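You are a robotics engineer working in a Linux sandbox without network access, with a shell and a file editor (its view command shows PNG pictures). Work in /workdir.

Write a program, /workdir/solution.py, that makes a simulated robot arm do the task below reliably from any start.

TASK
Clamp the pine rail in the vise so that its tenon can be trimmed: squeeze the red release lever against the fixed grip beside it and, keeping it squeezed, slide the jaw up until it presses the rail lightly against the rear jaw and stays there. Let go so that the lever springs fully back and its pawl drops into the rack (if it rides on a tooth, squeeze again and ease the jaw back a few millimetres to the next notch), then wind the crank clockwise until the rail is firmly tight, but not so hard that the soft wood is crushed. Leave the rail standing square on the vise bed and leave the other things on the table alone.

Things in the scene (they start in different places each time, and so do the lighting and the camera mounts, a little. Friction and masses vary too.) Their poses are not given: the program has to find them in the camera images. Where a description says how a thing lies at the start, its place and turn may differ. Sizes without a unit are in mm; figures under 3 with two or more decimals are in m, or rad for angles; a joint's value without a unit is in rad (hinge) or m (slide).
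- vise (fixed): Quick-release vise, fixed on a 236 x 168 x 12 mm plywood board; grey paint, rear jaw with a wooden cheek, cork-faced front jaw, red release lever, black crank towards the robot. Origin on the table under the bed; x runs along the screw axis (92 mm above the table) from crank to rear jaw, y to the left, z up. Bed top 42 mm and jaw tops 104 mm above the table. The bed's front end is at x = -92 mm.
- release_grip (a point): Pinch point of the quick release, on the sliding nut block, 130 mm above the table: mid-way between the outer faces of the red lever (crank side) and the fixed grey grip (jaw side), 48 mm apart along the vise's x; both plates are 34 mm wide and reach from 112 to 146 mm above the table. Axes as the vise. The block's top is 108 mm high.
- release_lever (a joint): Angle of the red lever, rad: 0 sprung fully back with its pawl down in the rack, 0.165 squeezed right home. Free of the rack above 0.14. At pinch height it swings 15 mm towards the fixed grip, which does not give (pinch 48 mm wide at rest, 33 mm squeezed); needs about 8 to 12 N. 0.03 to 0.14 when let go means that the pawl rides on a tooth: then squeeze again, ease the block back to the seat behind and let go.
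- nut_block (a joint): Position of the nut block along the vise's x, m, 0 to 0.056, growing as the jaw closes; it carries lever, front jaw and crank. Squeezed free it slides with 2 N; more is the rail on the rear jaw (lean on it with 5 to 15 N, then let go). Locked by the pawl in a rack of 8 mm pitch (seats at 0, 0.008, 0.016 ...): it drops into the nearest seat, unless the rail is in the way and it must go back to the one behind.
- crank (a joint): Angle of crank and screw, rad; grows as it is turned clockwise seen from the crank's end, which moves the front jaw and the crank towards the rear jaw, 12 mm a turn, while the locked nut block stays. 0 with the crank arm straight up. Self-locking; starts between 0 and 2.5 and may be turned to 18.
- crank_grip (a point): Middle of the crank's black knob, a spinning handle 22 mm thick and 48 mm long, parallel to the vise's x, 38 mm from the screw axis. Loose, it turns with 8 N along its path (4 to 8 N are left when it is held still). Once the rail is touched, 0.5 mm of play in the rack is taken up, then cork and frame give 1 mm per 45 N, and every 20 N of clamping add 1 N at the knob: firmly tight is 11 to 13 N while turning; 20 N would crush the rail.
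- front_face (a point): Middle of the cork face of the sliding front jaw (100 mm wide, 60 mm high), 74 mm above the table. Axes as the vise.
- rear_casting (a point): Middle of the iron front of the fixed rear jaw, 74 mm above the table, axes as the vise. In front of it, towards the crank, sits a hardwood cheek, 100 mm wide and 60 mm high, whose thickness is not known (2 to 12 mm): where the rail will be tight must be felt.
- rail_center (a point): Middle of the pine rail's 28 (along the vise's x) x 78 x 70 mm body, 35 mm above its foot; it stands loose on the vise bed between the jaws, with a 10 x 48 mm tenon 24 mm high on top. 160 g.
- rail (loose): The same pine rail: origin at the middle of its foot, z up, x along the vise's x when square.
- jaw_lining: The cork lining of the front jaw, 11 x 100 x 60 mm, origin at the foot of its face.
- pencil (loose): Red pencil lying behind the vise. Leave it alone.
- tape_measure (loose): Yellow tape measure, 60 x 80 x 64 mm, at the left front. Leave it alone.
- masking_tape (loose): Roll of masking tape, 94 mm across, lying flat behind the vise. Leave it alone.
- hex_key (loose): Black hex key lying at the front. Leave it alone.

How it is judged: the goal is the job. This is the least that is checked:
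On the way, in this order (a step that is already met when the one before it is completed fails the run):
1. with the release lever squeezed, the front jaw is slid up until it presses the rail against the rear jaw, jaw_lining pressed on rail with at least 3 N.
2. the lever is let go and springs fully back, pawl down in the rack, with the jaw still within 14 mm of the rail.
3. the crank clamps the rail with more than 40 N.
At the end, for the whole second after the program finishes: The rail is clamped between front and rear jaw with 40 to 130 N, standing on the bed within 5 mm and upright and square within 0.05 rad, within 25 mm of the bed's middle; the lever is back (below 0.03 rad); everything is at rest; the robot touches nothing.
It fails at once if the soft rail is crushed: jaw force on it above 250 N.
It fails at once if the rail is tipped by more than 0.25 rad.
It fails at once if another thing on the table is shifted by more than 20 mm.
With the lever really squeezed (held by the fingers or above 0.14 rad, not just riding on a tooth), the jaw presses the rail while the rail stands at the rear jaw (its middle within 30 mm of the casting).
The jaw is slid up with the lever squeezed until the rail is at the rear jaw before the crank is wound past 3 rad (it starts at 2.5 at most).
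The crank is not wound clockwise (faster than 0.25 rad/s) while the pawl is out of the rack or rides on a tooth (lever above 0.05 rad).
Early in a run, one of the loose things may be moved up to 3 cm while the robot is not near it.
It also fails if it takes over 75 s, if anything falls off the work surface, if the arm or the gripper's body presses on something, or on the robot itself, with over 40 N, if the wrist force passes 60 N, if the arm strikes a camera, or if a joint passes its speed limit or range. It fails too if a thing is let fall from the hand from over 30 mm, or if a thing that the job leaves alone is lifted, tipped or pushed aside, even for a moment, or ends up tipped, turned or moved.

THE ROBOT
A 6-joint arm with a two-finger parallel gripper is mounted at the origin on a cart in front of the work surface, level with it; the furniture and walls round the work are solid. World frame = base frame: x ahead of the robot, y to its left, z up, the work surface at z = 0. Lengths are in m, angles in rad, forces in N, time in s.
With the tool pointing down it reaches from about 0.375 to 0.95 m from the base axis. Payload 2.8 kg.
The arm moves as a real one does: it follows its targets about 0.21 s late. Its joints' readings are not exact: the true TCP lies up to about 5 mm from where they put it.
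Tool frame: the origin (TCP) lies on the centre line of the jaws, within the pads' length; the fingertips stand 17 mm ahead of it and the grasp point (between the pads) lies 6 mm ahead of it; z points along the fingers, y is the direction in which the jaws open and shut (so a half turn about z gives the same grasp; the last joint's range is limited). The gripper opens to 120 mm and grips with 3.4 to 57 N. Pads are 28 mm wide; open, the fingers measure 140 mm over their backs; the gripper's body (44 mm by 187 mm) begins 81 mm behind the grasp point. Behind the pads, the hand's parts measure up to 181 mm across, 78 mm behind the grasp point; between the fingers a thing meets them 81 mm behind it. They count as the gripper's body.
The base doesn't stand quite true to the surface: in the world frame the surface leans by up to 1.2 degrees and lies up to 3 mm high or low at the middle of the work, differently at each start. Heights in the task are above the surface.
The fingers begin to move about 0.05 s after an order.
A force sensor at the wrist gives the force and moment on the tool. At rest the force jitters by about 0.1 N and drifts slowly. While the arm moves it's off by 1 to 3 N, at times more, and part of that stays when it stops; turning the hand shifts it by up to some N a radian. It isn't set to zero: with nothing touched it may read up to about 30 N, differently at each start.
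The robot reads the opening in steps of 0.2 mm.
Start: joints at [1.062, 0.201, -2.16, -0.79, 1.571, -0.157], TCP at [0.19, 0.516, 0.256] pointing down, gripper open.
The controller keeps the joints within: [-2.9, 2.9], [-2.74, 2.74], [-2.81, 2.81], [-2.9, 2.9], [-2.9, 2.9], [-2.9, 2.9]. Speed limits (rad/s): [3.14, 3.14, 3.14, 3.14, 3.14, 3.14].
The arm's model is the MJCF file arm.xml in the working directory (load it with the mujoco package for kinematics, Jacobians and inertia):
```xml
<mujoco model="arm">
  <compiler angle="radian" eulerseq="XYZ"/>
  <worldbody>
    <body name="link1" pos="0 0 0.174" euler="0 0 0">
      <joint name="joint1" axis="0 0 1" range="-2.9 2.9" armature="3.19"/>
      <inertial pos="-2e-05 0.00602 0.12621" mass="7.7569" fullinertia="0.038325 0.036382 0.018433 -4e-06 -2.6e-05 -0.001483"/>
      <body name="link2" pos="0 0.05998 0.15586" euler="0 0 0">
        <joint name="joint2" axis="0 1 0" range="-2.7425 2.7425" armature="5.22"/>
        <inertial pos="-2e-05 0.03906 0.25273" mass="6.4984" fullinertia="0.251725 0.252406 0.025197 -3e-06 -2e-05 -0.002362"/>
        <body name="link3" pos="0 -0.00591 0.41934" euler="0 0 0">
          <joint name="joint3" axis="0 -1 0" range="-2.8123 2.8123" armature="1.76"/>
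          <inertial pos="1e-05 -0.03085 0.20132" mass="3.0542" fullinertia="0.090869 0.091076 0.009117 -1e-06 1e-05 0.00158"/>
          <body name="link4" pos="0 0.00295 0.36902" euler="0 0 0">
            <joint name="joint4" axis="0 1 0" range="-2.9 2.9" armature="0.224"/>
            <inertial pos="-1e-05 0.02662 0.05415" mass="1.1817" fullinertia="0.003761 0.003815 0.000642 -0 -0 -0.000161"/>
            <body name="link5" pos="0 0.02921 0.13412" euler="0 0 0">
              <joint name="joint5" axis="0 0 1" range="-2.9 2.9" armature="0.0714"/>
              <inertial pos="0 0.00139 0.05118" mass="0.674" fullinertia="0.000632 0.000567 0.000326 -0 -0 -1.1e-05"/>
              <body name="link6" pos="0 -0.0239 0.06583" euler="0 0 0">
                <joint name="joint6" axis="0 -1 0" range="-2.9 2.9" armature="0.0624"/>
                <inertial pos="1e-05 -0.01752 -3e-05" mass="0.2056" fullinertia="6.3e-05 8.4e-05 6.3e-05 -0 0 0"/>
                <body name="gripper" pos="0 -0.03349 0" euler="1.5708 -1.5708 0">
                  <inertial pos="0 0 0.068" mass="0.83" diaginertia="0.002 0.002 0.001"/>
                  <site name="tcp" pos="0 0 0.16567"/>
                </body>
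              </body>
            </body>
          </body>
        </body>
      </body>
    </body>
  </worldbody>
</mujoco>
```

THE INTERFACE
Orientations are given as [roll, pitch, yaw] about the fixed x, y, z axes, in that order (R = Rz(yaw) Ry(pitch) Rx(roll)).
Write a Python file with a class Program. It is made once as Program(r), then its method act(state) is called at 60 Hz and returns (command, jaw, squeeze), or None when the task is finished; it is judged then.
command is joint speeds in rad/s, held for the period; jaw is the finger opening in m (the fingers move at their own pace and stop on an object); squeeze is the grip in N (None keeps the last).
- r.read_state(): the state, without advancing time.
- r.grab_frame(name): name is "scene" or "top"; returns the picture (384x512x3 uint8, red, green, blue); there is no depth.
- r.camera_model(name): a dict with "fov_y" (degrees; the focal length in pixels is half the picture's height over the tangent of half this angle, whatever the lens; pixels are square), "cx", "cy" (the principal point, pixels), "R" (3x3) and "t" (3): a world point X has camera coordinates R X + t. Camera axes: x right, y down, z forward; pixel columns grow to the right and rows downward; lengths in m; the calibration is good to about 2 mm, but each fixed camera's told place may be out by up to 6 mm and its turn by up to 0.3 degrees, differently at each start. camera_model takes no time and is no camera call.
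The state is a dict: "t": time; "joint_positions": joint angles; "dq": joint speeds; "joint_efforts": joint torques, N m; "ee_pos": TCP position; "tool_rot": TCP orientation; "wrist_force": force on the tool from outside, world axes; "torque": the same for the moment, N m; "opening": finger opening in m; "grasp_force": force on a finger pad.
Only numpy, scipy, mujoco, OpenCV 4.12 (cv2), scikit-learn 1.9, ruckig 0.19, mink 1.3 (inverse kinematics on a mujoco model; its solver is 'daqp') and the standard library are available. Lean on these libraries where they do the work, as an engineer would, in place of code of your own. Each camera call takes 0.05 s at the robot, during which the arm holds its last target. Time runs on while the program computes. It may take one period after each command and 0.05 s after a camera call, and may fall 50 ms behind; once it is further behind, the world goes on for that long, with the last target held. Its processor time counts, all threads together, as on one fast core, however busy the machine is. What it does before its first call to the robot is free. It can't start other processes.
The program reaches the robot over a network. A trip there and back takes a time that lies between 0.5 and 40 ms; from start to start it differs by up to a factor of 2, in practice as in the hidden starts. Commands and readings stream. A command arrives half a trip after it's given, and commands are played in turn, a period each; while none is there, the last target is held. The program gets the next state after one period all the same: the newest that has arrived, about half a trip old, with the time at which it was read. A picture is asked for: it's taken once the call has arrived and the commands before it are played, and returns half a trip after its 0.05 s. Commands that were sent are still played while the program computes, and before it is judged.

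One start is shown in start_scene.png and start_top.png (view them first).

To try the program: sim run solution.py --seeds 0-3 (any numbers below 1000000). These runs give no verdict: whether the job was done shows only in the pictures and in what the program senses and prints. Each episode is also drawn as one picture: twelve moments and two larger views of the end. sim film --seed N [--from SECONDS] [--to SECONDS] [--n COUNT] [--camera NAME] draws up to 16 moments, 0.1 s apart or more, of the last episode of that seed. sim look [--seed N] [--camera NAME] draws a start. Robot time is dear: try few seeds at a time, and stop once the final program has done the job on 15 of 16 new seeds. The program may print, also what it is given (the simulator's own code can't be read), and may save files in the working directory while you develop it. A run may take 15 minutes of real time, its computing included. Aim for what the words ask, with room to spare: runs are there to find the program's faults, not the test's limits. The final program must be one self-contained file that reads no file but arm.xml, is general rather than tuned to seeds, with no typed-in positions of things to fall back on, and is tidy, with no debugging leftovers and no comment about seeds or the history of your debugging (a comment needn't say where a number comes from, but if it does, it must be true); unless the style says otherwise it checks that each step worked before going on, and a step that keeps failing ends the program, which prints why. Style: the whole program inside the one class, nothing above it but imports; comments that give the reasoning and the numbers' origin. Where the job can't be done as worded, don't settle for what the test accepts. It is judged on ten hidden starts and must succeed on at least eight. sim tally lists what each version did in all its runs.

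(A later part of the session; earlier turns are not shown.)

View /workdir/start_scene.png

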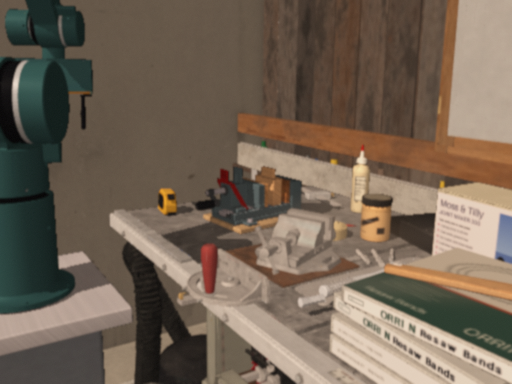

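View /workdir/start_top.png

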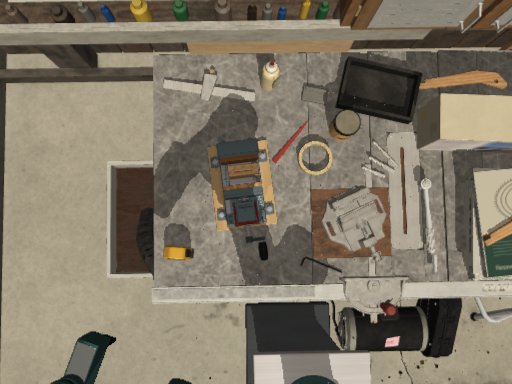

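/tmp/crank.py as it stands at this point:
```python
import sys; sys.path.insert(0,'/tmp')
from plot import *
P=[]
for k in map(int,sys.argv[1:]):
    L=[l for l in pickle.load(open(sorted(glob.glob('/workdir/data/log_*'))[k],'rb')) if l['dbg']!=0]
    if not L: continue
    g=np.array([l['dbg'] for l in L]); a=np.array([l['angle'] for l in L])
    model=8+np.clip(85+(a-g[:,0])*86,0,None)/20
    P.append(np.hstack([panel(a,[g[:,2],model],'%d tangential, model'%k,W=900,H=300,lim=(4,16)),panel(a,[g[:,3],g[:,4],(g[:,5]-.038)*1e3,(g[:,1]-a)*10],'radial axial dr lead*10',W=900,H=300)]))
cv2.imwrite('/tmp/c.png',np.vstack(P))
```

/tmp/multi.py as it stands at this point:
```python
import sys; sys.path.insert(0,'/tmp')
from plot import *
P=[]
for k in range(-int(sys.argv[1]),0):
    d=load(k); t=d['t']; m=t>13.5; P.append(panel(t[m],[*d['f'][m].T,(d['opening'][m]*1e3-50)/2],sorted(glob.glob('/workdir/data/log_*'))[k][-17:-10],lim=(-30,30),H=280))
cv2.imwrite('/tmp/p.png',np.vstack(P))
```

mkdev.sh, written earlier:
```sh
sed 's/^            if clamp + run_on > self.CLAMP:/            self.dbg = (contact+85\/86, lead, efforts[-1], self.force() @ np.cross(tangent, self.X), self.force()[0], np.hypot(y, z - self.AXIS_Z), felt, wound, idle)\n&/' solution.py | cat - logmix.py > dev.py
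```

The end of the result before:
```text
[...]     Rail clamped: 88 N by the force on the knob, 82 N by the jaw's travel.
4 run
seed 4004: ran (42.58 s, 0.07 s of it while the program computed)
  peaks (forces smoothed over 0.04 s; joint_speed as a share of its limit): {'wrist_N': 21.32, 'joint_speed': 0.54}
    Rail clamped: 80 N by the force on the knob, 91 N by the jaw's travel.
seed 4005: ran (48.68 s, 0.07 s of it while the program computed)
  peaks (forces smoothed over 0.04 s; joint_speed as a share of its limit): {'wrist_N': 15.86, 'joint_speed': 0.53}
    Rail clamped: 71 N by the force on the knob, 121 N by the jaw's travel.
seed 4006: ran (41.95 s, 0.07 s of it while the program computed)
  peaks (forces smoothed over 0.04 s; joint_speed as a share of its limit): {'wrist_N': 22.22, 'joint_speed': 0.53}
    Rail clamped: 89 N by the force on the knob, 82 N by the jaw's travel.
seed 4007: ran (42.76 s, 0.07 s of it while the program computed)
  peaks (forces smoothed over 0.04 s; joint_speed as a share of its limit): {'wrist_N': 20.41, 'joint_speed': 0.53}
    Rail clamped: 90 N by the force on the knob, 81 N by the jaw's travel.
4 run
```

```bash
cd /workdir; sh mkdev.sh; sim run dev.py --seeds 2005; sim run dev.py --seeds 4005; python /tmp/crank.py -2 -1; python /tmp/multi.py 2
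```

View /tmp/c.png

```text
seed 2005: ran (50.31 s, 0.17 s of it while the program computed)
  peaks (forces smoothed over 0.04 s; joint_speed as a share of its limit): {'wrist_N': 21.13, 'joint_speed': 0.53}
  printed:
    pose [0.621 0.149 0.365] pinch -0.0860 angle 2.22 tilt 0.0
    shift [0.  0.  0.3]
    shift [-0.  -5.5 -0. ]
    gauge w 48.5 x -86.6 t 15.4
    shift [-0.6 -0.  -0. ]
    touch -55.2 past earliest -0.9 phase 6.8 lean 9.1 peak 9.3 open 30.9
    gauge w 48.5 x -62.6 t 27.2
    knob err [-0.2 -0.8  0. ] [ 0.  -1.4  0. ]
    end angle 7.34 felt 64 wound 120 idle 8.5
    run-on 0.07 [-1.5  5.5 11.1]
    Rail clamped: 70 N by the force on the knob, 126 N by the jaw's travel.
    t=45.9 log 2208208
seed 2005 drawn, picture: /workdir/pics/film_65_2005.png
1 run
seed 4005: ran (51.73 s, 0.18 s of it while the program computed)
  peaks (forces smoothed over 0.04 s; joint_speed as a share of its limit): {'wrist_N': 16.54, 'joint_speed': 0.53}
  printed:
    pose [0.615 0.236 0.131] pinch -0.0855 angle 1.50 tilt 0.6
    shift [0.  0.  2.4]
    shift [0.  5.6 0. ]
    gauge w 48.5 x -85.3 t 14.9
    shift [0.2 0.  0. ]
    touch -46.7 past earliest 6.1 phase 6.8 lean 9.6 peak 9.6 open 31.1
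    gauge w 48.3 x -54.2 t 29.3
    knob err [-0.2 -1.6 -0.9] [ 1.9 -5.6 -3.4]
    end angle 6.43 felt 64 wound 108 idle 8.1
    run-on 0.06 [-2.5 11.3  3.2]
    Rail clamped: 70 N by the force on the knob, 114 N by the jaw's travel.
    t=47.4 log 2287342
seed 4005 drawn, picture: /workdir/pics/film_66_4005.png
1 run
```

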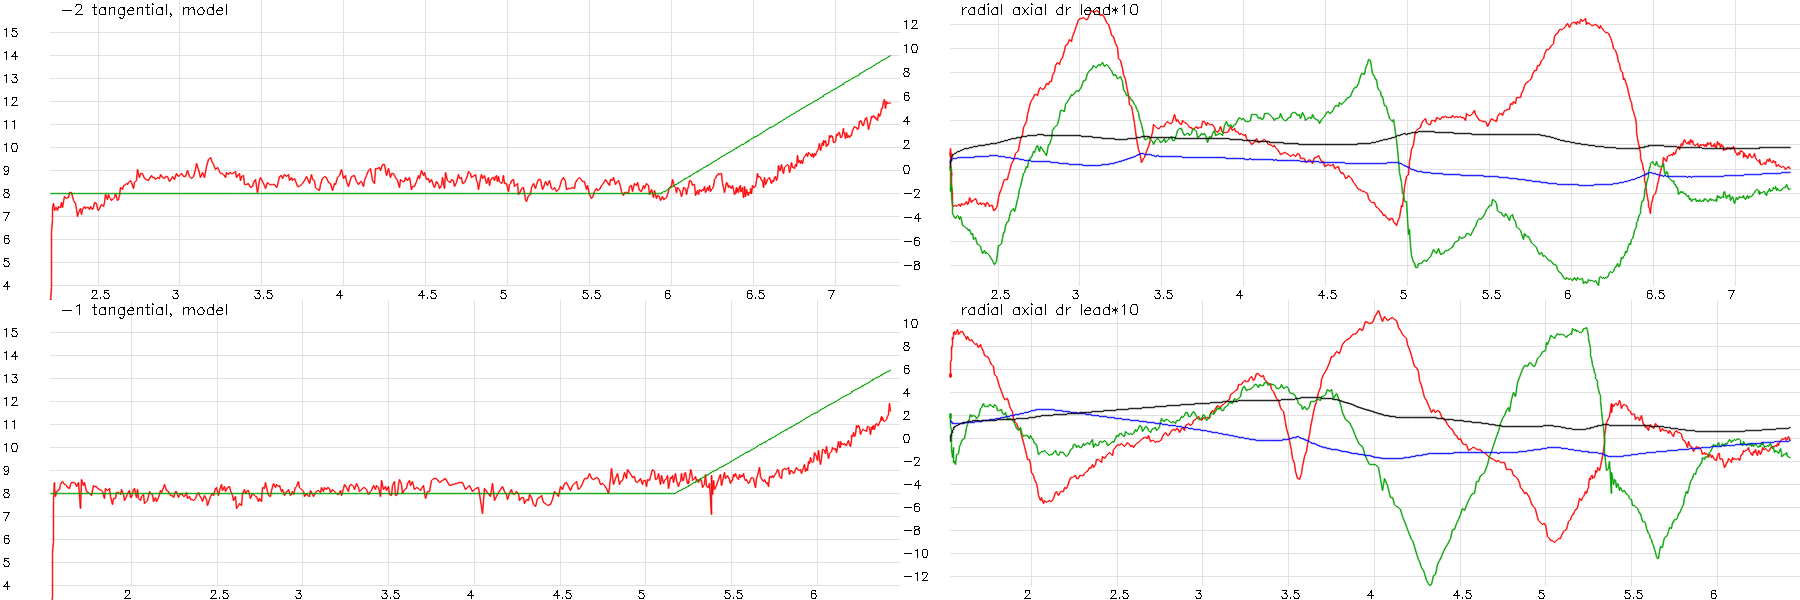

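```bash
cd /workdir; for r in 4008-4011 4012-4015; do sim run solution.py --seeds $r | grep -v -e drawn -e printed; done; python - <<'E'
import cv2,glob,numpy as np
A=[];B=[]
for s in range(4000,4016):
    f=sorted(glob.glob('pics/film_*_%d.png'%s))[0]; im=cv2.imread(f)
    a=cv2.resize(im[675+130:675+350,170:400],None,fx=2,fy=2,interpolation=cv2.INTER_CUBIC); b=cv2.resize(im[675+140:675+290,720:980],None,fx=1.85,fy=1.85,interpolation=cv2.INTER_CUBIC)
    for x in(a,b): cv2.putText(x,str(s),(5,20),0,.7,(0,255,255),2)
    A.append(a);B.append(b)
for n,T in(('a',A),('b',B)): cv2.imwrite('/tmp/%s.png'%n,np.vstack([np.hstack(T[i:i+4]) for i in range(0,16,4)]))
E
sim tally
```

View /tmp/a.png

View /tmp/b.png

```bash
cd /workdir; cat solution.py
```

```text
seed 4008: ran (48.13 s, 0.07 s of it while the program computed)
  peaks (forces smoothed over 0.04 s; joint_speed as a share of its limit): {'wrist_N': 16.53, 'joint_speed': 0.53}
    Rail clamped: 85 N by the force on the knob, 85 N by the jaw's travel.
seed 4009: ran (41.71 s, 0.07 s of it while the program computed)
  peaks (forces smoothed over 0.04 s; joint_speed as a share of its limit): {'wrist_N': 22.7, 'joint_speed': 0.53}
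    Rail clamped: 86 N by the force on the knob, 85 N by the jaw's travel.
seed 4010: ran (45.67 s, 0.07 s of it while the program computed)
  peaks (forces smoothed over 0.04 s; joint_speed as a share of its limit): {'wrist_N': 18.72, 'joint_speed': 0.53}
    Rail clamped: 87 N by the force on the knob, 84 N by the jaw's travel.
seed 4011: ran (47.9 s, 0.07 s of it while the program computed)
  peaks (forces smoothed over 0.04 s; joint_speed as a share of its limit): {'wrist_N': 18.04, 'joint_speed': 0.53}
    Rail clamped: 80 N by the force on the knob, 90 N by the jaw's travel.
4 run
seed 4012: ran (43.78 s, 0.08 s of it while the program computed)
  peaks (forces smoothed over 0.04 s; joint_speed as a share of its limit): {'wrist_N': 21.54, 'joint_speed': 0.53}
    Rail clamped: 70 N by the force on the knob, 101 N by the jaw's travel.
seed 4013: ran (43.15 s, 0.07 s of it while the program computed)
  peaks (forces smoothed over 0.04 s; joint_speed as a share of its limit): {'wrist_N': 21.6, 'joint_speed': 0.53}
    Rail clamped: 95 N by the force on the knob, 76 N by the jaw's travel.
seed 4014: ran (47.13 s, 0.07 s of it while the program computed)
  peaks (forces smoothed over 0.04 s; joint_speed as a share of its limit): {'wrist_N': 22.74, 'joint_speed': 0.53}
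    Rail clamped: 79 N by the force on the knob, 92 N by the jaw's travel.
seed 4015: ran (43.83 s, 0.07 s of it while the program computed)
  peaks (forces smoothed over 0.04 s; joint_speed as a share of its limit): {'wrist_N': 21.87, 'joint_speed': 0.53}
    Rail clamped: 83 N by the force on the knob, 88 N by the jaw's travel.
4 run
versions 1-4: 18 runs
version 5, dev.py: 1 runs, on seeds 0; peak wrist force 24 N, highest fall 0 mm, largest shift of a thing to be left alone 0 mm
version 6, dev.py: 4 runs, on seeds 2-5; peak wrist force 36 N, highest fall 0 mm, largest shift of a thing to be left alone 0 mm
version 7, dev.py: 4 runs, on seeds 12-15; peak wrist force 24 N, highest fall 0 mm, largest shift of a thing to be left alone 0 mm
version 8, dev2.py: 2 runs, on seeds 3,15; peak wrist force 27 N, highest fall 0 mm, largest shift of a thing to be left alone 0 mm
version 9, dev2.py: 1 runs, on seeds 15; peak wrist force 22 N, highest fall 0 mm, largest shift of a thing to be left alone 0 mm
version 10, dev3.py: 1 runs, on seeds 6; peak wrist force 20 N, highest fall 0 mm, largest shift of a thing to be left alone 0 mm
version 11, solution.py: 16 runs, on seeds 2000-2015; peak wrist force 47 N, highest fall 0 mm, largest shift of a thing to be left alone 0 mm
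version 12, dev.py: 2 runs, on seeds 2000,2005; peak wrist force 47 N, highest fall 0 mm, largest shift of a thing to be left alone 0 mm
version 13, solution.py: 5 runs, on seeds 2005,3000-3003; peak wrist force 35 N, highest fall 0 mm, largest shift of a thing to be left alone 0 mm
version 14, dev.py: 1 runs, on seeds 2005; peak wrist force 35 N, highest fall 0 mm, largest shift of a thing to be left alone 0 mm
version 15, solution.py as it stands: 17 runs, on seeds 2005,4000-4015; peak wrist force 28 N, highest fall 0 mm, largest shift of a thing to be left alone 0 mm
version 16, dev.py: 2 runs, on seeds 2005,4005; peak wrist force 21 N, highest fall 0 mm, largest shift of a thing to be left alone 0 mm
```

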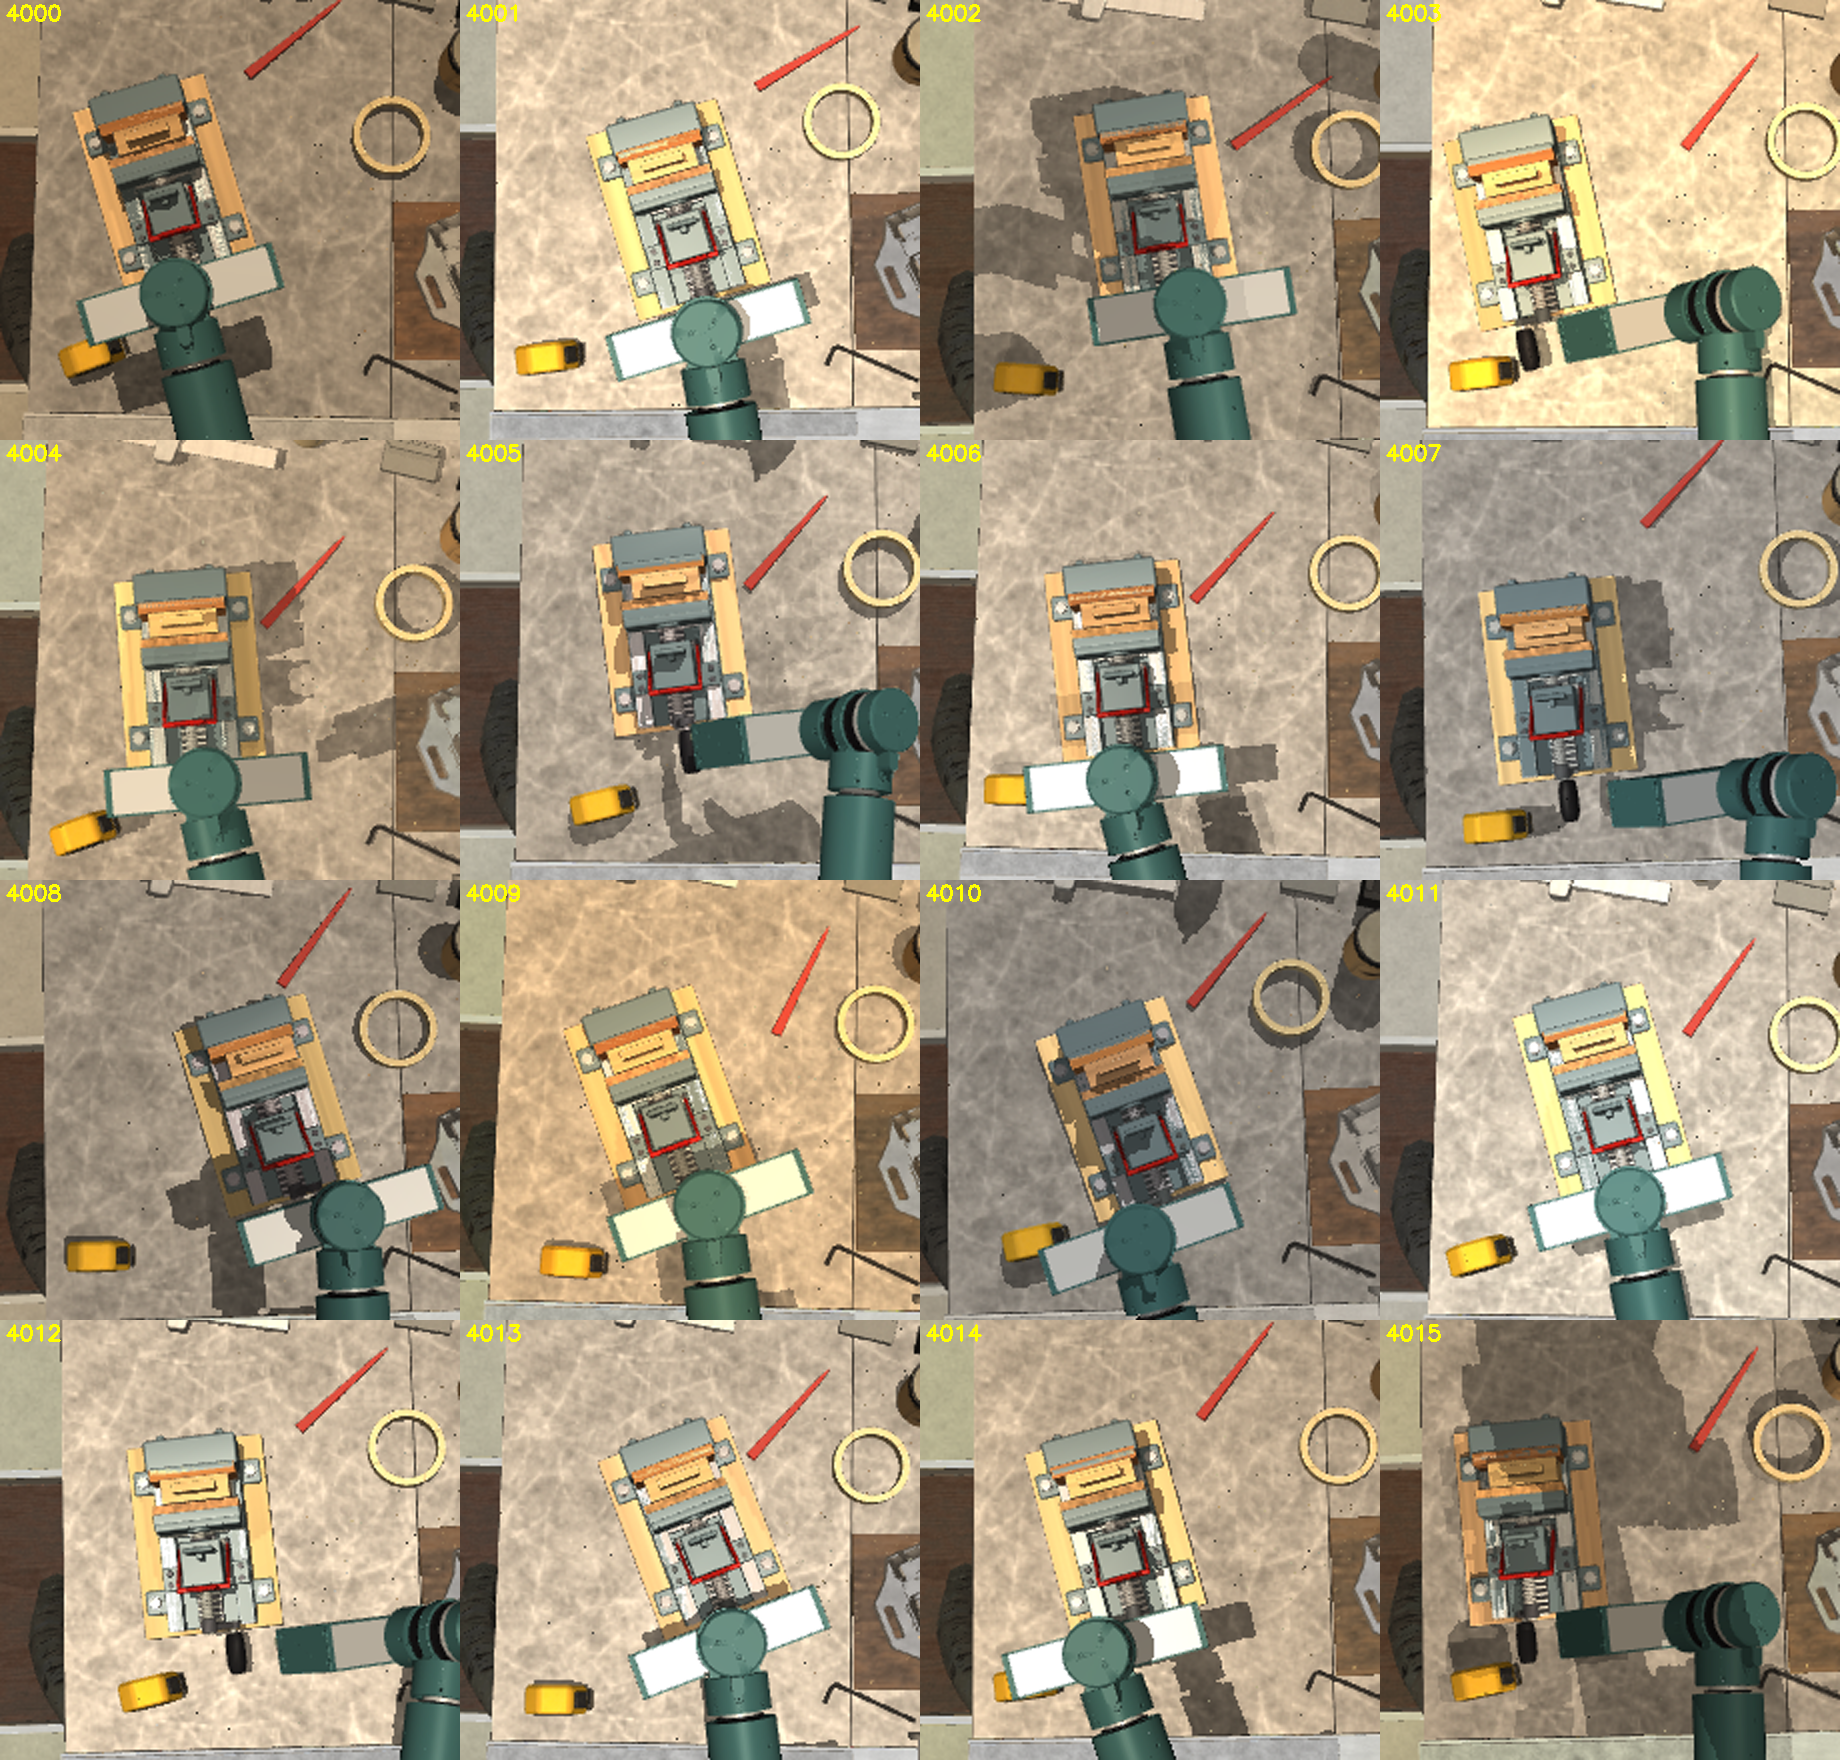

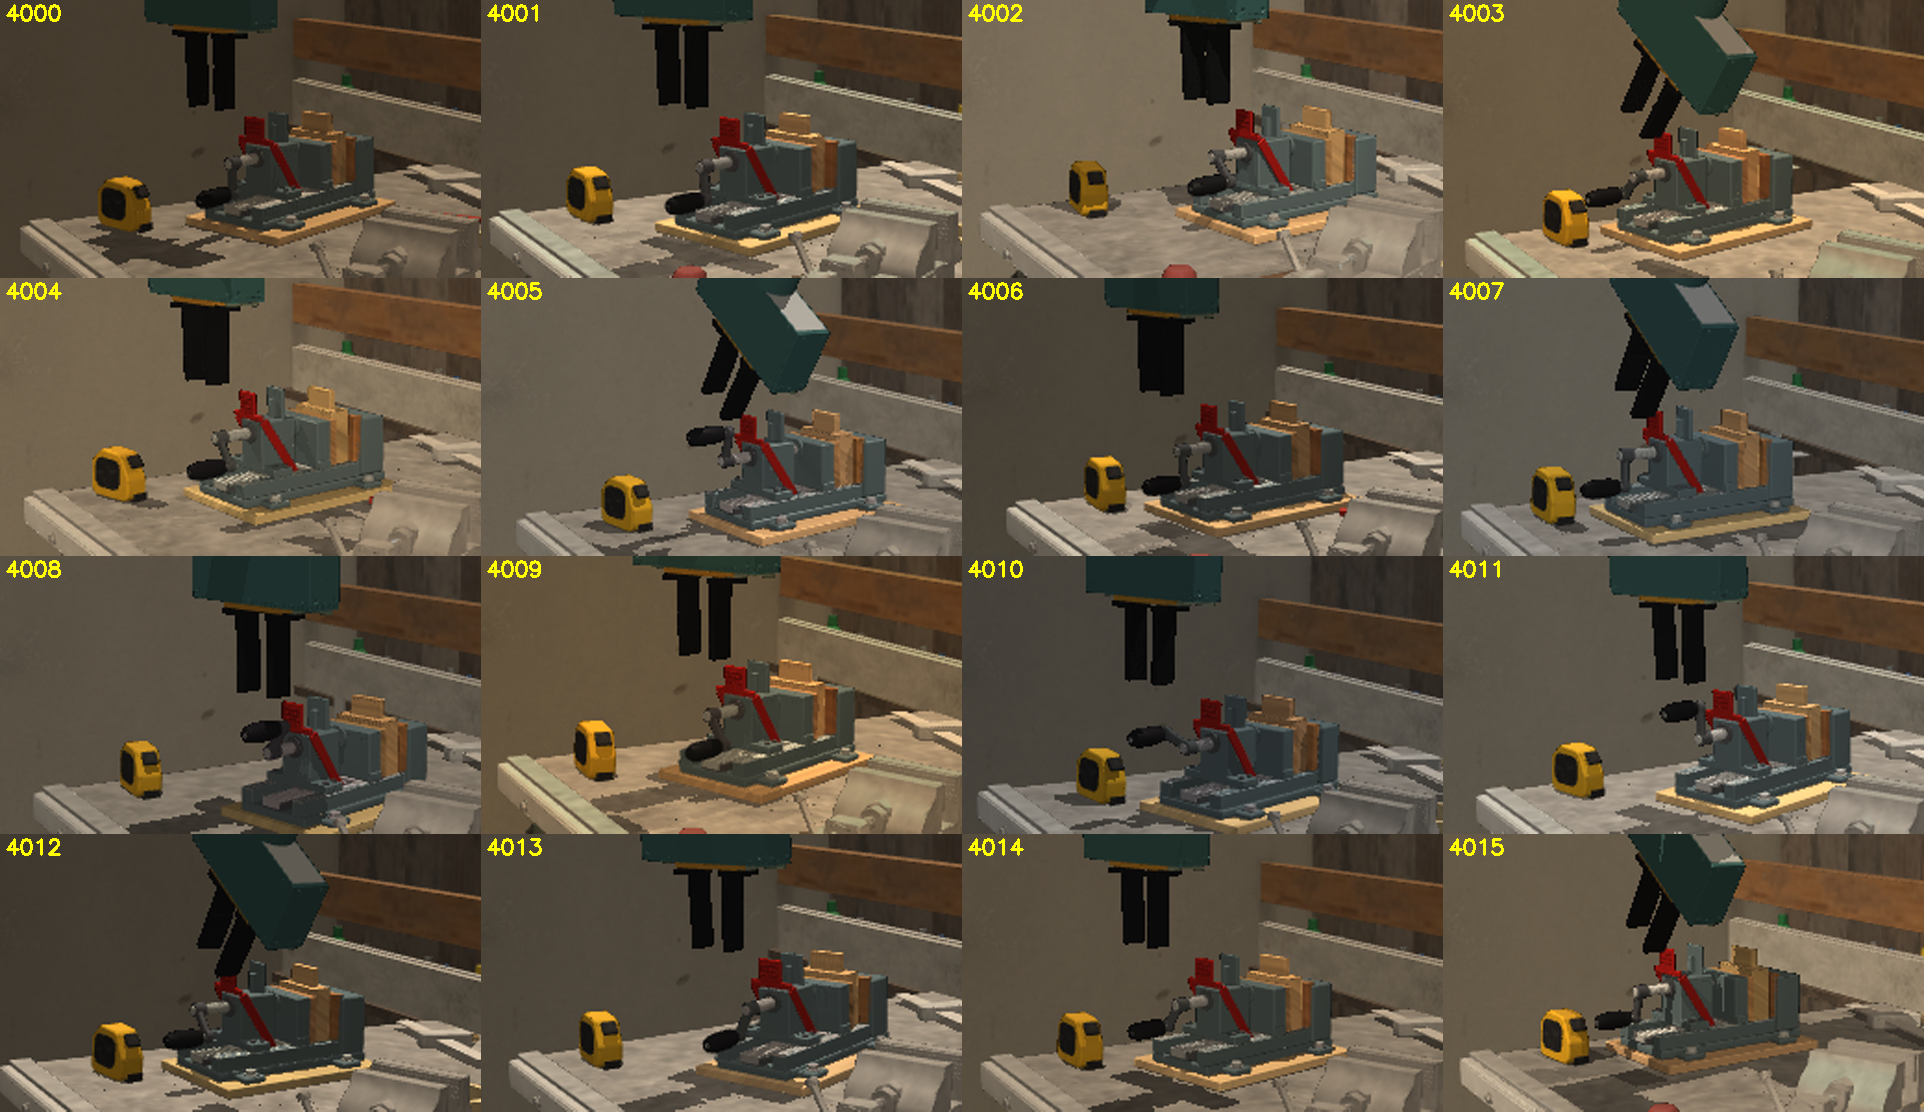

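```text
import cv2
import mink
import mujoco
import numpy as np
import ruckig
from scipy import ndimage, optimize
from scipy.spatial.transform import Rotation, Slerp


class Program:
    """Clamps the rail: find the vise, slide the jaw up, seat the pawl, wind the crank.

    The cameras place the vise only to about a centimetre, so the fingers then feel its height,
    its centre line and the place of the nut block. All motion is planned in the vise frame:
    origin on the table under the middle of the board, x along the screw, y left, z up.
    The steps are generators that yield one joint-speed command per control period.
    """

    DT = 1 / 60
    X, Y, Z = np.eye(3)
    ACROSS_SLIDE = np.diag([0, 1, 1])

    # The vise, from the task sheet.
    AXIS_Z = 0.092
    CRANK_RADIUS = 0.038
    LEAD = 0.012 / (2 * np.pi)     # jaw travel per radian of crank
    PITCH = 0.008                  # of the rack
    PLAY = 0.0005                  # of the pawl in its seat
    PLATE_TOP = 0.146              # lever and fixed grip
    PLATE_WIDTH = 0.034
    PINCH_REST = 0.048
    PINCH_HOME = 0.033
    JAW_STIFFNESS = 45e3           # N/m
    LOOSE_FORCE = 8.0              # at the knob
    CLAMP_PER_KNOB_FORCE = 20.0
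    CLAMP = 85.0                   # the middle of the permitted 40 to 130 N

    # The vise, measured in the camera pictures; the first two hold at crank angle 0.
    KNOB_BEHIND_PINCH = 0.1037
    CORK_AHEAD_OF_PINCH = 0.075
    GRIP_AHEAD_OF_PINCH = 0.021    # middle of the fixed grip's plate
    CASTING_X = 0.065              # front of the rear jaw's iron, checked against felt contacts

    # The hand. Joint give in rad/Nm was estimated from joint errors under contact loads.
    FINGERTIP = 0.017
    JOINT_GIVE = np.array([0.65, 0.4, 1.0, 2.0, 6.5, 5.0]) * 1e-3
    JAWS_ACROSS = Rotation.from_euler("xyz", [np.pi, 0, 0])
    JAWS_ALONG = Rotation.from_euler("xyz", [np.pi, 0, np.pi / 2])
    LEVER_Z = 0.139                # TCP height that puts the fingertips 14 mm above the block
    CLEAR_Z = 0.185                # TCP height that clears every part of the vise by 20 mm
    FORCE_LIMIT = 45.0             # give up well before the wrist's 60 N

    class Failed(Exception):
        """A step did not work; the message says why."""

    def __init__(self, r):
        self.r = r
        model = mujoco.MjModel.from_xml_path("arm.xml")
        self.arm = mink.Configuration(model)  # holds the commanded joint targets
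        self.tcp_task = mink.FrameTask("tcp", "site", position_cost=1.0, orientation_cost=0.3)
        self.limits = [mink.ConfigurationLimit(model),
                       mink.VelocityLimit(model, {f"joint{i}": 2.0 for i in range(1, 7)})]
        self.state = r.read_state()
        self.origin, self.axes = np.zeros(3), Rotation.identity()
        self.take_over_pose()
        self.jaw, self.squeeze = self.state["opening"], 10.0
        self.tare, self.guarded = np.zeros(3), False
        self.pinch_x = self.angle = 0.0       # nut block (its pinch point at rest) and crank
        self.script = self.job()

    def act(self, state):
        self.state = state
        speeds = next(self.script, None)
        return None if speeds is None else (speeds, self.jaw, self.squeeze)

    def job(self):
        try:
            tilt = self.look()
            yield from self.feel_height()
            yield from self.feel_centre_line()
            yield from self.take_lever()
            touch = yield from self.slide_up()
            gap = yield from self.lock_block(touch)
            yield from self.take_knob(tilt)
            felt, wound = yield from self.wind(gap)
            yield from self.let_go_of_knob()
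            print(f"Rail clamped: {felt:.0f} N by the force on the knob, {wound:.0f} N by the jaw's travel.")
        except self.Failed as reason:
            print(f"Stopped: {reason}.")
            yield from self.withdraw()

    def require(self, condition, reason):
        if not condition:
            raise self.Failed(reason)

    # ------------------------------------------------------------------ seeing

    @staticmethod
    def grid(xs, ys, zs):
        return np.stack(np.meshgrid(xs, ys, zs, indexing="ij"), -1).reshape(-1, 3)

    def picture(self, camera):
        """Log colour ratios ignore shadows; taking off their medians removes the light's tint."""
        rgb = self.r.grab_frame(camera).astype(np.float32)
        red, green, blue = np.moveaxis(np.log(rgb + 8), 2, 0)
        warm, reddish = (red + green) / 2 - blue, red - green
        return {"camera": self.r.camera_model(camera), "warm": warm - np.median(warm),
                "red": reddish - np.median(reddish), "light": np.log(rgb.max(2) + 15)}

    @staticmethod
    def sample(view, layer, points, pose=(0, 0, 0)):
        """A picture layer's values at 3D points given in the frame pose = (x, y, yaw)."""
        camera, image = view["camera"], view[layer]
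        world = points @ Rotation.from_euler("z", pose[2]).as_matrix().T + [pose[0], pose[1], 0]
        p = world @ np.transpose(camera["R"]) + camera["t"]
        focal = image.shape[0] / 2 / np.tan(np.radians(camera["fov_y"]) / 2)
        pixels = [camera["cy"] + focal * p[..., 1] / p[..., 2],
                  camera["cx"] + focal * p[..., 0] / p[..., 2]]
        return ndimage.map_coordinates(image, pixels, order=1, mode="nearest")

    def look(self):
        """Sets the vise frame, block and crank; returns the hand's tilt for cranking."""
        for attempt in range(3):
            try:
                top, side = self.picture("top"), self.picture("scene")
                pose = self.find_board(top)
                self.pinch_x, self.angle = self.find_crank(top, side, pose)
                break
            except self.Failed:
                if attempt == 2:
                    raise
        self.origin, self.axes = np.array([*pose[:2], 0]), Rotation.from_euler("z", pose[2])
        self.take_over_pose()
        return self.choose_tilt(top, pose)

    def find_board(self, top):
        """Pose of the 236 x 168 x 12 mm board: template search, then a fit to its outline."""
        cell, half = 0.004, 38
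        xs, ys = np.arange(0.3, 1.0, cell), np.arange(-0.5, 0.6, cell)
        plan = self.sample(top, "warm", self.grid(xs, ys, [0.012])).reshape(len(xs), -1)
        plan = np.clip(plan, -0.25, 0.25)
        x, y = np.mgrid[-half:half + 1, -half:half + 1] * cell
        matches = []
        for yaw in np.arange(-0.8, 0.81, 0.08):  # the crank faces the robot
            u, v = x * np.cos(yaw) + y * np.sin(yaw), abs(y * np.cos(yaw) - x * np.sin(yaw))
            # Warm plywood shows along both sides, with cold paint between at both ends.
            table, plywood, paint = (abs(u) > 0.118) | (v > 0.084), v > 0.054, (u < -0.03) | (u > 0.085)
            template = np.select([table, plywood, paint], [0, 1, -1]).astype(np.float32)
            _, score, _, (j, i) = cv2.minMaxLoc(cv2.matchTemplate(plan, template, cv2.TM_CCOEFF_NORMED))
            matches.append((score, xs[i + half], ys[j + half], yaw))
        score, x0, y0, yaw0 = max(matches)
        self.require(score > 0.35, "the vise is not in the top picture")

        sides = self.grid(np.linspace(-0.112, 0.112, 60), [-0.084, 0.084], [0.012])
        ends = self.grid([-0.118, 0.118], np.r_[-0.08:-0.06:6j, 0.06:0.08:6j], [0.012])

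        def contrast(pose, edge, axis):
            """How much warmer it is just inside an edge than just outside."""
            out = np.multiply.outer([0.0015, 0.003, 0.005], np.sign(edge) * axis)
            inside, outside = np.clip(self.sample(top, "warm", np.array([edge - out, edge + out]), pose), 0, 0.3)
            return np.mean(inside - outside)

        # The long sides fix the turn and the centre line but say little about the place along
        # them, so that is scanned for afterwards by the ends alone.
        simplex = [[y0, yaw0], [y0 + cell, yaw0], [y0, yaw0 + 0.04]]
        y0, yaw = optimize.minimize(lambda p: -contrast([x0, *p], sides, self.Y), simplex[0], method="Nelder-Mead",
                                    options={"initial_simplex": simplex, "xatol": 1e-4}).x
        poses = [x0, y0, yaw] + np.outer(np.arange(-0.03, 0.03, 0.0005), [np.cos(yaw), np.sin(yaw), 0])
        pose = max(poses, key=lambda p: contrast(p, ends, self.X))
        self.require(min(contrast(pose, sides, self.Y), contrast(pose, ends, self.X)) > 0.04,
                     "the outline of the vise's board is unclear")
        return pose

    def knob_at(self, pinch_x, angle):
        return np.stack([pinch_x - self.KNOB_BEHIND_PINCH + self.LEAD * angle,
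                         -self.CRANK_RADIUS * np.sin(angle),
                         self.AXIS_Z + self.CRANK_RADIUS * np.cos(angle)], -1)

    def find_crank(self, top, side, pose):
        """Block position and crank angle that best explain the black knob and the cork strip.

        The lever only narrows the search, as it stands 14 mm forward if the pawl is on a tooth.
        """
        def mean(view, layer, centres, pattern):
            return self.sample(view, layer, centres[:, None] + pattern, pose).mean(1)

        places = self.grid(np.arange(-0.125, -0.05, 0.0005), [0], [0])
        width = np.linspace(-0.014, 0.014, 7)
        redness = mean(top, "red", places, self.grid([-0.002, 0, 0.002], width, [0.125]))
        self.require(redness.max() > 0.3, "the red lever is not in the top picture")
        lever = places[redness.argmax()]

        # The two calibrations disagree by several mm: line the side view up on the red plate.
        shifts = self.grid(np.arange(-0.03, 0.03, 0.001), [0], np.arange(-0.025, 0.025, 0.001))
        side = dict(side, red=np.clip(side["red"], 0, 0.8))
        height = np.linspace(0.125, 0.143, 5)
        plate = self.grid([0], width, np.linspace(0.118, 0.143, 6))
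        around = np.vstack([self.grid([0], width, [0.149, 0.152]),
                            self.grid([-0.005], [0.02], height), self.grid([0.005], [-0.02], height)])
        match = mean(side, "red", lever + shifts, plate) - mean(side, "red", lever + shifts, around)
        self.require(match.max() > 0.3, "the red lever is not in the side picture")

        pinch, angle, _ = self.grid(lever[0] + np.arange(0, 0.03, 0.001), np.arange(-0.15, 2.7, 0.03), [0]).T
        knobs, contrast = self.knob_at(pinch, angle), 0
        inside = self.grid(np.linspace(-0.02, 0.02, 5), [-0.007, 0, 0.007], [0])
        around = np.vstack([self.grid(np.linspace(-0.02, 0.01, 4), [-0.014, 0.014], [0]),
                            self.grid([-0.028], [-0.005, 0, 0.005], [0])])
        for view, centres, plane in ((top, knobs, [0, 1, 2]), (side, knobs + shifts[match.argmax()], [0, 2, 1])):
            contrast += mean(view, "light", centres, around[:, plane]) - mean(view, "light", centres, inside[:, plane])
        self.require(contrast.max() > 0.6, "the crank's knob is not in the pictures")

        # A shadow can lengthen the knob, so the place along the screw is left mostly to the colour
        # step between the front jaw's paint and its 11 mm of cork.
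        faces = np.outer(pinch + self.CORK_AHEAD_OF_PINCH + self.LEAD * angle, self.X)
        cork, paint = (mean(top, "warm", faces, self.grid(xs, np.linspace(-0.04, 0.04, 5), [0.104]))
                       for xs in ([-0.009, -0.006, -0.003], [-0.013, -0.016, -0.022]))
        best = np.argmax(contrast + 3 * (cork - paint))
        self.require(cork[best] - paint[best] > 0.15, "the front jaw is not in the top picture")
        return pinch[best], angle[best]

    def choose_tilt(self, top, pose):
        """Leans the hand away from the tape measure if that stands near the crank's circle.

        Upright fingers sweep to about 55 mm left of the screw at the tape's height; leaning 0.6 rad
        they reach hardly further than the knob's own 40 mm. The strip searched adds 20 mm for the
        tape's black end and 30 mm in case it is moved after the picture.
        """
        strip = self.grid(np.arange(-0.21, -0.125, 0.003), np.arange(0, 0.105, 0.003), [0.05])
        yellow = self.sample(top, "warm", strip, pose) > 0.55
        return 0.6 if yellow.sum() > 5 else 0.0

    # ------------------------------------------------------------------ moving

    def position(self):
        return self.axes.inv().apply(self.state["ee_pos"] - self.origin)

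    def force(self):
        return self.axes.inv().apply(self.state["wrist_force"]) - self.tare

    def take_over_pose(self):
        """Makes the measured pose the commanded one."""
        self.arm.update(self.state["joint_positions"])
        self.goal = self.position()
        self.attitude = self.axes.inv() * Rotation.from_euler("xyz", self.state["tool_rot"])

    def shift_frame(self, offset):
        """Corrects the vise frame by a felt offset without moving the arm."""
        self.origin = self.origin + self.axes.apply(offset)
        self.goal = self.goal - offset

    def step(self):
        """One control period towards self.goal and self.attitude."""
        self.require(not self.guarded or np.linalg.norm(self.force()) < self.FORCE_LIMIT,
                     "the hand met an unexpected force")
        rotation = mink.SO3.from_matrix((self.axes * self.attitude).as_matrix())
        place = self.origin + self.axes.apply(self.goal)
        self.tcp_task.set_target(mink.SE3.from_rotation_and_translation(rotation, place))
        speeds = mink.solve_ik(self.arm, [self.tcp_task], self.DT, "daqp", damping=1e-8, limits=self.limits)
        self.arm.integrate_inplace(speeds, self.DT)
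        yield speeds

    def ticks(self, seconds):
        return range(round(seconds / self.DT))

    def wait(self, seconds):
        for _ in self.ticks(seconds):
            yield from self.step()

    def settle_and_zero(self):
        """Lets the lagging arm arrive, then zeroes the force, whose offset changes with every turn."""
        yield from self.wait(0.5)
        readings = []
        for _ in self.ticks(0.15):
            yield from self.step()
            readings.append(self.force())
        change = np.mean(readings, 0)
        self.require(not self.guarded or abs(change[2]) < 12, "the fingers have landed on something")
        self.tare, self.guarded = self.tare + change, True

    def move(self, goal, attitude=None, speed=0.3):
        """A jerk-limited straight move; a radian of turn is paced like 0.18 m of travel."""
        start, goal = self.goal, np.array(goal, float)
        attitude = self.attitude if attitude is None else attitude
        turn = Slerp([0, 1], Rotation.concatenate([self.attitude, attitude]))
        length = max(np.linalg.norm(goal - start), 0.18 * (attitude * self.attitude.inv()).magnitude(), 1e-5)
        request, path = ruckig.InputParameter(1), ruckig.Trajectory(1)
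        request.current_position, request.target_position = [0.0], [length]
        request.max_velocity, request.max_acceleration, request.max_jerk = [speed], [0.8], [6.0]
        ruckig.Ruckig(1).calculate(request, path)
< truncated lines 290-292 >
...re * (goal - start), turn(share)
            yield from self.step()

    def give(self, directions):
        """This period's yield to the force within `directions` (a projection matrix).

        Scaling by the arm's own compliance gives stiff and soft directions the same loop gain,
        2 /s, which is well damped with the arm's 0.21 s lag.
        """
        jacobian = np.zeros((3, 6))
        mujoco.mj_jacSite(self.arm.model, self.arm.data, jacobian, None, self.arm.model.site("tcp").id)
        jacobian = directions @ self.axes.as_matrix().T @ jacobian
        return 2.0 * self.DT * (jacobian * self.JOINT_GIVE) @ jacobian.T @ self.force()

    def close_lightly(self):
        """Closes until a finger touches, with less force than it takes to move the lever."""
        self.squeeze, touching = 3.4, 0
        for _ in self.ticks(2.0):
            self.jaw = max(self.state["opening"] - 0.007, 0.0)  # a short lead keeps the fingers slow
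            yield from self.step()
            touching = touching + 1 if self.state["grasp_force"] > 2 else 0
            if touching * self.DT > 0.2:
                return
        raise self.Failed("the fingers closed on nothing")

    def open_to(self, width, speed):
        self.jaw = self.state["opening"]
        while self.jaw < width:
            self.jaw = min(width, self.jaw + speed * self.DT)
            yield from self.step()
        yield from self.wait(0.2)

    def withdraw(self):
        """Lets go and backs out along the fingers until they are above the vise."""
        self.guarded = False
        self.goal = self.position()  # or the loaded arm would spring on to its target
        yield from self.wait(0.15)
        at_lever = abs(self.attitude.apply(self.Y)[0]) > 0.7
        room = 0.05 if at_lever else 0.014  # the lever must spring back; by the knob, stay slim
        yield from self.open_to(min(self.state["opening"] + room, 0.12), 0.06)
        back = -self.attitude.apply(self.Z)
        yield from self.move(self.goal + back * max(self.CLEAR_Z - self.goal[2], 0) / back[2], speed=0.12)
        yield from self.wait(0.4)

    # ------------------------------------------------------------------ feeling for the vise

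    def feel_height(self):
        """Touches the top of the fixed grip with shut fingers, searching 14 mm either way."""
        x, expected = self.pinch_x + self.GRIP_AHEAD_OF_PINCH, self.PLATE_TOP + self.FINGERTIP
        self.jaw = 0.0
        yield from self.move([x, 0, 0.22], self.JAWS_ACROSS)
        yield from self.move([x, 0, self.CLEAR_Z])
        yield from self.wait(0.7)
        self.take_over_pose()  # the first reading was taken while the arm sagged below its target
        yield from self.move([x, 0, expected + 0.014], self.JAWS_ACROSS)
        yield from self.settle_and_zero()
        while self.force()[2] < 2.5:
            self.require(self.position()[2] > expected - 0.014, "the fixed grip is not where it was seen")
            self.goal = self.goal - 0.007 * self.DT * self.Z
            yield from self.step()
        self.shift_frame((self.position()[2] - expected) * self.Z)
        yield from self.move([x, 0, expected + 0.01])
        yield from self.wait(0.2)

    def feel_centre_line(self):
        """Closes on the fixed grip's edges; the force tells which finger has touched."""
        x = self.goal[0]
        yield from self.open_to(0.07, 0.3)
        yield from self.wait(0.1)
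        yield from self.move([x, 0, self.PLATE_TOP])
        yield from self.settle_and_zero()
        yield from self.close_lightly()
        slack = self.state["opening"] - self.PLATE_WIDTH
        self.require(slack > -0.003, "the fingers missed the edges of the fixed grip")
        self.shift_frame((self.position()[1] + np.sign(self.force()[1]) * slack / 2) * self.Y)
        yield from self.open_to(0.084, 0.15)
        yield from self.move([x, 0, self.CLEAR_Z])

    # ------------------------------------------------------------------ the quick release

    def block_x(self):
        """The block's position, told by the finger that lies on the fixed grip."""
        return self.position()[0] + (self.state["opening"] - self.PINCH_REST) / 2

    def gauge_lever(self):
        """Centres a light pinch on lever and grip; returns its width and the block's position."""
        yield from self.close_lightly()
        side = np.sign(self.force()[0])
        narrowest = self.state["opening"], self.block_x()
        for _ in self.ticks(3.0):
            if side * self.force()[0] < 2.0:  # both fingers touch
                self.require(0.028 < narrowest[0] < 0.052, "the fingers are not on lever and grip")
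                return narrowest
            self.goal = self.goal + side * 0.008 * self.DT * self.X
            self.jaw = self.state["opening"] - 0.003
            yield from self.step()
            if self.state["opening"] <= narrowest[0]:
                narrowest = self.state["opening"], self.block_x()
        raise self.Failed("the pinch on the lever would not centre")

    def lever_is_back(self, width):
        """The permitted 0.03 rad are 2.7 mm of pinch width; 1.5 mm are accepted."""
        return width > self.PINCH_REST - 0.0015

    def squeeze_lever(self, width):
        """Squeezes the lever home from the gauged width.

        The lever pivots low and ahead of its plate, so the plate rises by about 0.55 of its swing
        and pad friction would jam it in a still hand. The hand therefore follows the plate, which
        advances twice as fast as the hand, while the far finger stays 1.5 mm off the fixed grip.
        """
        for _ in range(3):
            lever_face, grip_face = self.pinch_x - self.PINCH_REST / 2, self.pinch_x + self.PINCH_REST / 2
            self.goal[0], self.jaw = grip_face - width / 2, width + 0.003
            yield from self.wait(0.3)
            self.squeeze = 45.0
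            for _ in self.ticks(2.5):
                x = self.position()[0]
                if x - self.state["opening"] / 2 > lever_face + 0.01:  # the arm's lag adds the rest
                    break
                self.goal = self.goal + 0.007 * self.DT * np.array([1, 0, 1.1])
                self.jaw = max(2 * (grip_face + 0.0015 - x), self.PINCH_HOME)
                yield from self.step()
            while self.jaw > self.PINCH_HOME - 0.008:
                self.jaw -= 0.02 * self.DT
                yield from self.step()
            yield from self.wait(0.15)
            if self.state["opening"] < self.PINCH_HOME + 0.001:
                return
            width = yield from self.release_lever()
        raise self.Failed("the lever would not squeeze home")

    def release_lever(self):
        """Lets the lever spring back freely, then gauges it; returns the pinch width."""
        block = self.block_x()
        yield from self.open_to(0.082, 0.04)
        yield from self.move([block, 0, self.LEVER_Z], speed=0.04)
        yield from self.wait(0.3)
        width, self.pinch_x = yield from self.gauge_lever()
        return width

    def release_at(self, seat):
        """Eases the freed block to a seat and lets go there; returns the pinch width."""
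        side = np.sign(seat - self.block_x())
        for _ in self.ticks(4.0):
            left = side * (seat - self.block_x())
            if left < 0.0005:  # the arm's lag covers the rest
                break
            speed = side * np.clip(2 * left, 0.002, 0.006)
            self.goal = self.goal + speed * self.DT * self.X + self.give(self.ACROSS_SLIDE)
            yield from self.step()
        yield from self.wait(0.3)
        return (yield from self.release_lever())

    def seat_pawl(self, width, seat):
        """While the pawl rides on a tooth, squeezes again and takes the block to the seat."""
        for _ in range(2):
            if not self.lever_is_back(width):
                yield from self.squeeze_lever(width)
                width = yield from self.release_at(seat)
        self.require(self.lever_is_back(width), "the pawl keeps riding on a tooth")

    def take_lever(self):
        """Feels where the block is seated, which also locates the rack, and squeezes the lever."""
        x = self.pinch_x + 0.002  # leaves the near finger 16 mm to both lever and crank arm
        yield from self.move([x, 0, self.CLEAR_Z], self.JAWS_ALONG)
        yield from self.move([x, 0, self.LEVER_Z], speed=0.06)
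        yield from self.settle_and_zero()
        width, block = yield from self.gauge_lever()
        self.shift_frame((block - self.pinch_x) * self.X)
        yield from self.seat_pawl(width, self.pinch_x + self.PITCH / 2)  # a tooth is mid-way between seats
        yield from self.squeeze_lever(self.PINCH_REST)

    def slide_up(self):
        """Leans the jaw on the rail; returns the block position at which the rail is just held."""
        # The rail is 28 mm thick and the cheek 2 to 12 mm, which brackets the contact. The 9 mm
        # of margin before it cover the pictures' error and the arm's lag.
        earliest = self.CASTING_X - 0.012 - 0.028 - self.CORK_AHEAD_OF_PINCH - self.LEAD * self.angle
        leaning = 0
        for _ in self.ticks(16.0):
            push = -self.force()[0]
            self.require(self.block_x() < earliest + 0.02, "the jaw did not meet the rail")
            # Sliding takes 2 N. The arm's lag adds some 5 N after a contact at 3 mm/s, so slowing
            # down at 4 N ends the push inside the 5 to 15 N asked for.
            if push > 4.0:
                speed = 0.0008 if push < 7.5 else 0.0
            else:
                speed = 0.011 if self.block_x() < earliest - 0.009 else 0.003
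                # Give sideways and downwards only: rising would reverse the shoulder joint,
                # which then sticks in its friction and later breaks free with a lurch.
                self.goal = self.goal + np.minimum(self.give(self.ACROSS_SLIDE), [0, np.inf, 0])
            self.goal = self.goal + speed * self.DT * self.X
            yield from self.step()
            leaning = leaning + 1 if push > 7.0 else 0
            if leaning * self.DT > 0.7:
                self.require(self.block_x() > earliest - 0.012, "the jaw stuck short of the rear jaw")
                self.require(self.state["opening"] < self.PINCH_HOME + 0.002, "the lever slipped while sliding")
                return self.block_x() - (push - 2.0) / self.JAW_STIFFNESS
        raise self.Failed("the jaw would not stay pressed on the rail")

    def lock_block(self, touch):
        """Lets the pawl into the rack; returns the jaw travel left before the rail is loaded."""
        first_seat = self.pinch_x
        past_seat = (touch - first_seat) % self.PITCH
        behind = touch - past_seat
        # If the nearest seat is ahead, the rail is in its way: the pawl would ride on the tooth,
        # or wedge itself in and load the rail by 45 N per mm. Go to the seat behind at once.
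        if self.PITCH / 2 < past_seat < self.PITCH - self.PLAY:
            width = yield from self.release_at(behind)
        else:
            width = yield from self.release_lever()
        yield from self.seat_pawl(width, behind)
        seat = first_seat + self.PITCH * round((self.pinch_x - first_seat) / self.PITCH)
        self.require(touch - seat < 0.012, "the pawl seated too far from the rail")
        yield from self.open_to(0.068, 0.1)
        yield from self.move([self.pinch_x, 0, self.CLEAR_Z])
        return touch - seat + self.PLAY / 2  # under load the block sits at the back of its play

    # ------------------------------------------------------------------ the crank

    def hold_offset(self):
        """From the knob's middle to the TCP: a short, inboard hold keeps the fingers' sweep small."""
        return 0.004 * self.X - 0.008 * self.attitude.apply(self.Z)

    def take_knob(self, tilt):
        """Grips the knob from above; as it spins, the hand can keep this attitude all the way round."""
        attitude = Rotation.from_euler("x", tilt) * self.JAWS_ACROSS
        back = -attitude.apply(self.Z)
        knob = self.knob_at(self.pinch_x, self.angle)
        self.jaw = 0.045
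        yield from self.move(knob + back * (self.CLEAR_Z + 0.01 - knob[2]) / back[2], attitude)
        yield from self.move(knob + self.hold_offset(), speed=0.1)
        yield from self.settle_and_zero()
        yield from self.close_lightly()
        self.jaw, self.squeeze = 0.01, 40.0
        yield from self.wait(0.4)
        self.require(self.holds_knob(), "the fingers missed the knob")

    def holds_knob(self):
        return abs(self.state["opening"] - 0.022) < 0.003

    def wind(self, gap):
        """Carries the spinning knob round its circle until the rail is tight.

        The force along the path decides. The jaw's travel past the felt contact gives a second
        estimate of the clamping, free of the sensor's drift, that may correct the first by 15 N.
        Returns both estimates.
        """
        run_on = 6.0  # N: the lagging arm turns another 0.07 rad after the order to stop
        start, lead, speed, offset = self.angle, self.angle, 0.0, np.zeros(3)
        contact = start + gap / self.LEAD
        efforts, loose = [], []
        for _ in self.ticks(25.0):
            _, y, z = self.position() - self.hold_offset()
            self.angle += (np.arctan2(-y, z - self.AXIS_Z) - self.angle + np.pi) % (2 * np.pi) - np.pi
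            tangent = np.array([0, -np.cos(self.angle), -np.sin(self.angle)])
            efforts.append(-self.force() @ tangent)
            if start + 0.08 < self.angle < contact - 0.2:
                loose.append(efforts[-1])
            idle = np.median(loose) if len(loose) > 30 else self.LOOSE_FORCE
            felt = (np.mean(efforts[-15:]) - idle) * self.CLAMP_PER_KNOB_FORCE  # over 0.25 s
            wound = (self.angle - contact) * self.LEAD * self.JAW_STIFFNESS
            clamp = felt + np.clip(wound - felt, -30, 30) / 2
            if clamp + run_on > self.CLAMP:
                self.require(wound > 0, "the crank went stiff before the jaw reached the rail")
                return felt + run_on, wound + run_on
            self.require(self.holds_knob(), "the knob slipped out of the fingers")
            self.require(wound < 200, "the rail does not get tight")
            speed += np.clip((0.6 if self.angle < contact - 0.2 else 0.35) - speed, -self.DT, self.DT)
            lead += speed * self.DT
            offset += self.give(np.eye(3) - np.outer(tangent, tangent))
            self.goal = self.knob_at(self.pinch_x, lead) + self.hold_offset() + offset
            yield from self.step()
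        raise self.Failed("the crank does not turn")

    def let_go_of_knob(self):
        """The screw is self-locking, so the clamping stays when the hand leaves."""
        yield from self.wait(0.4)
        yield from self.withdraw()
        self.require(self.position()[2] > self.CLEAR_Z - 0.01, "the hand did not come clear of the crank")
```

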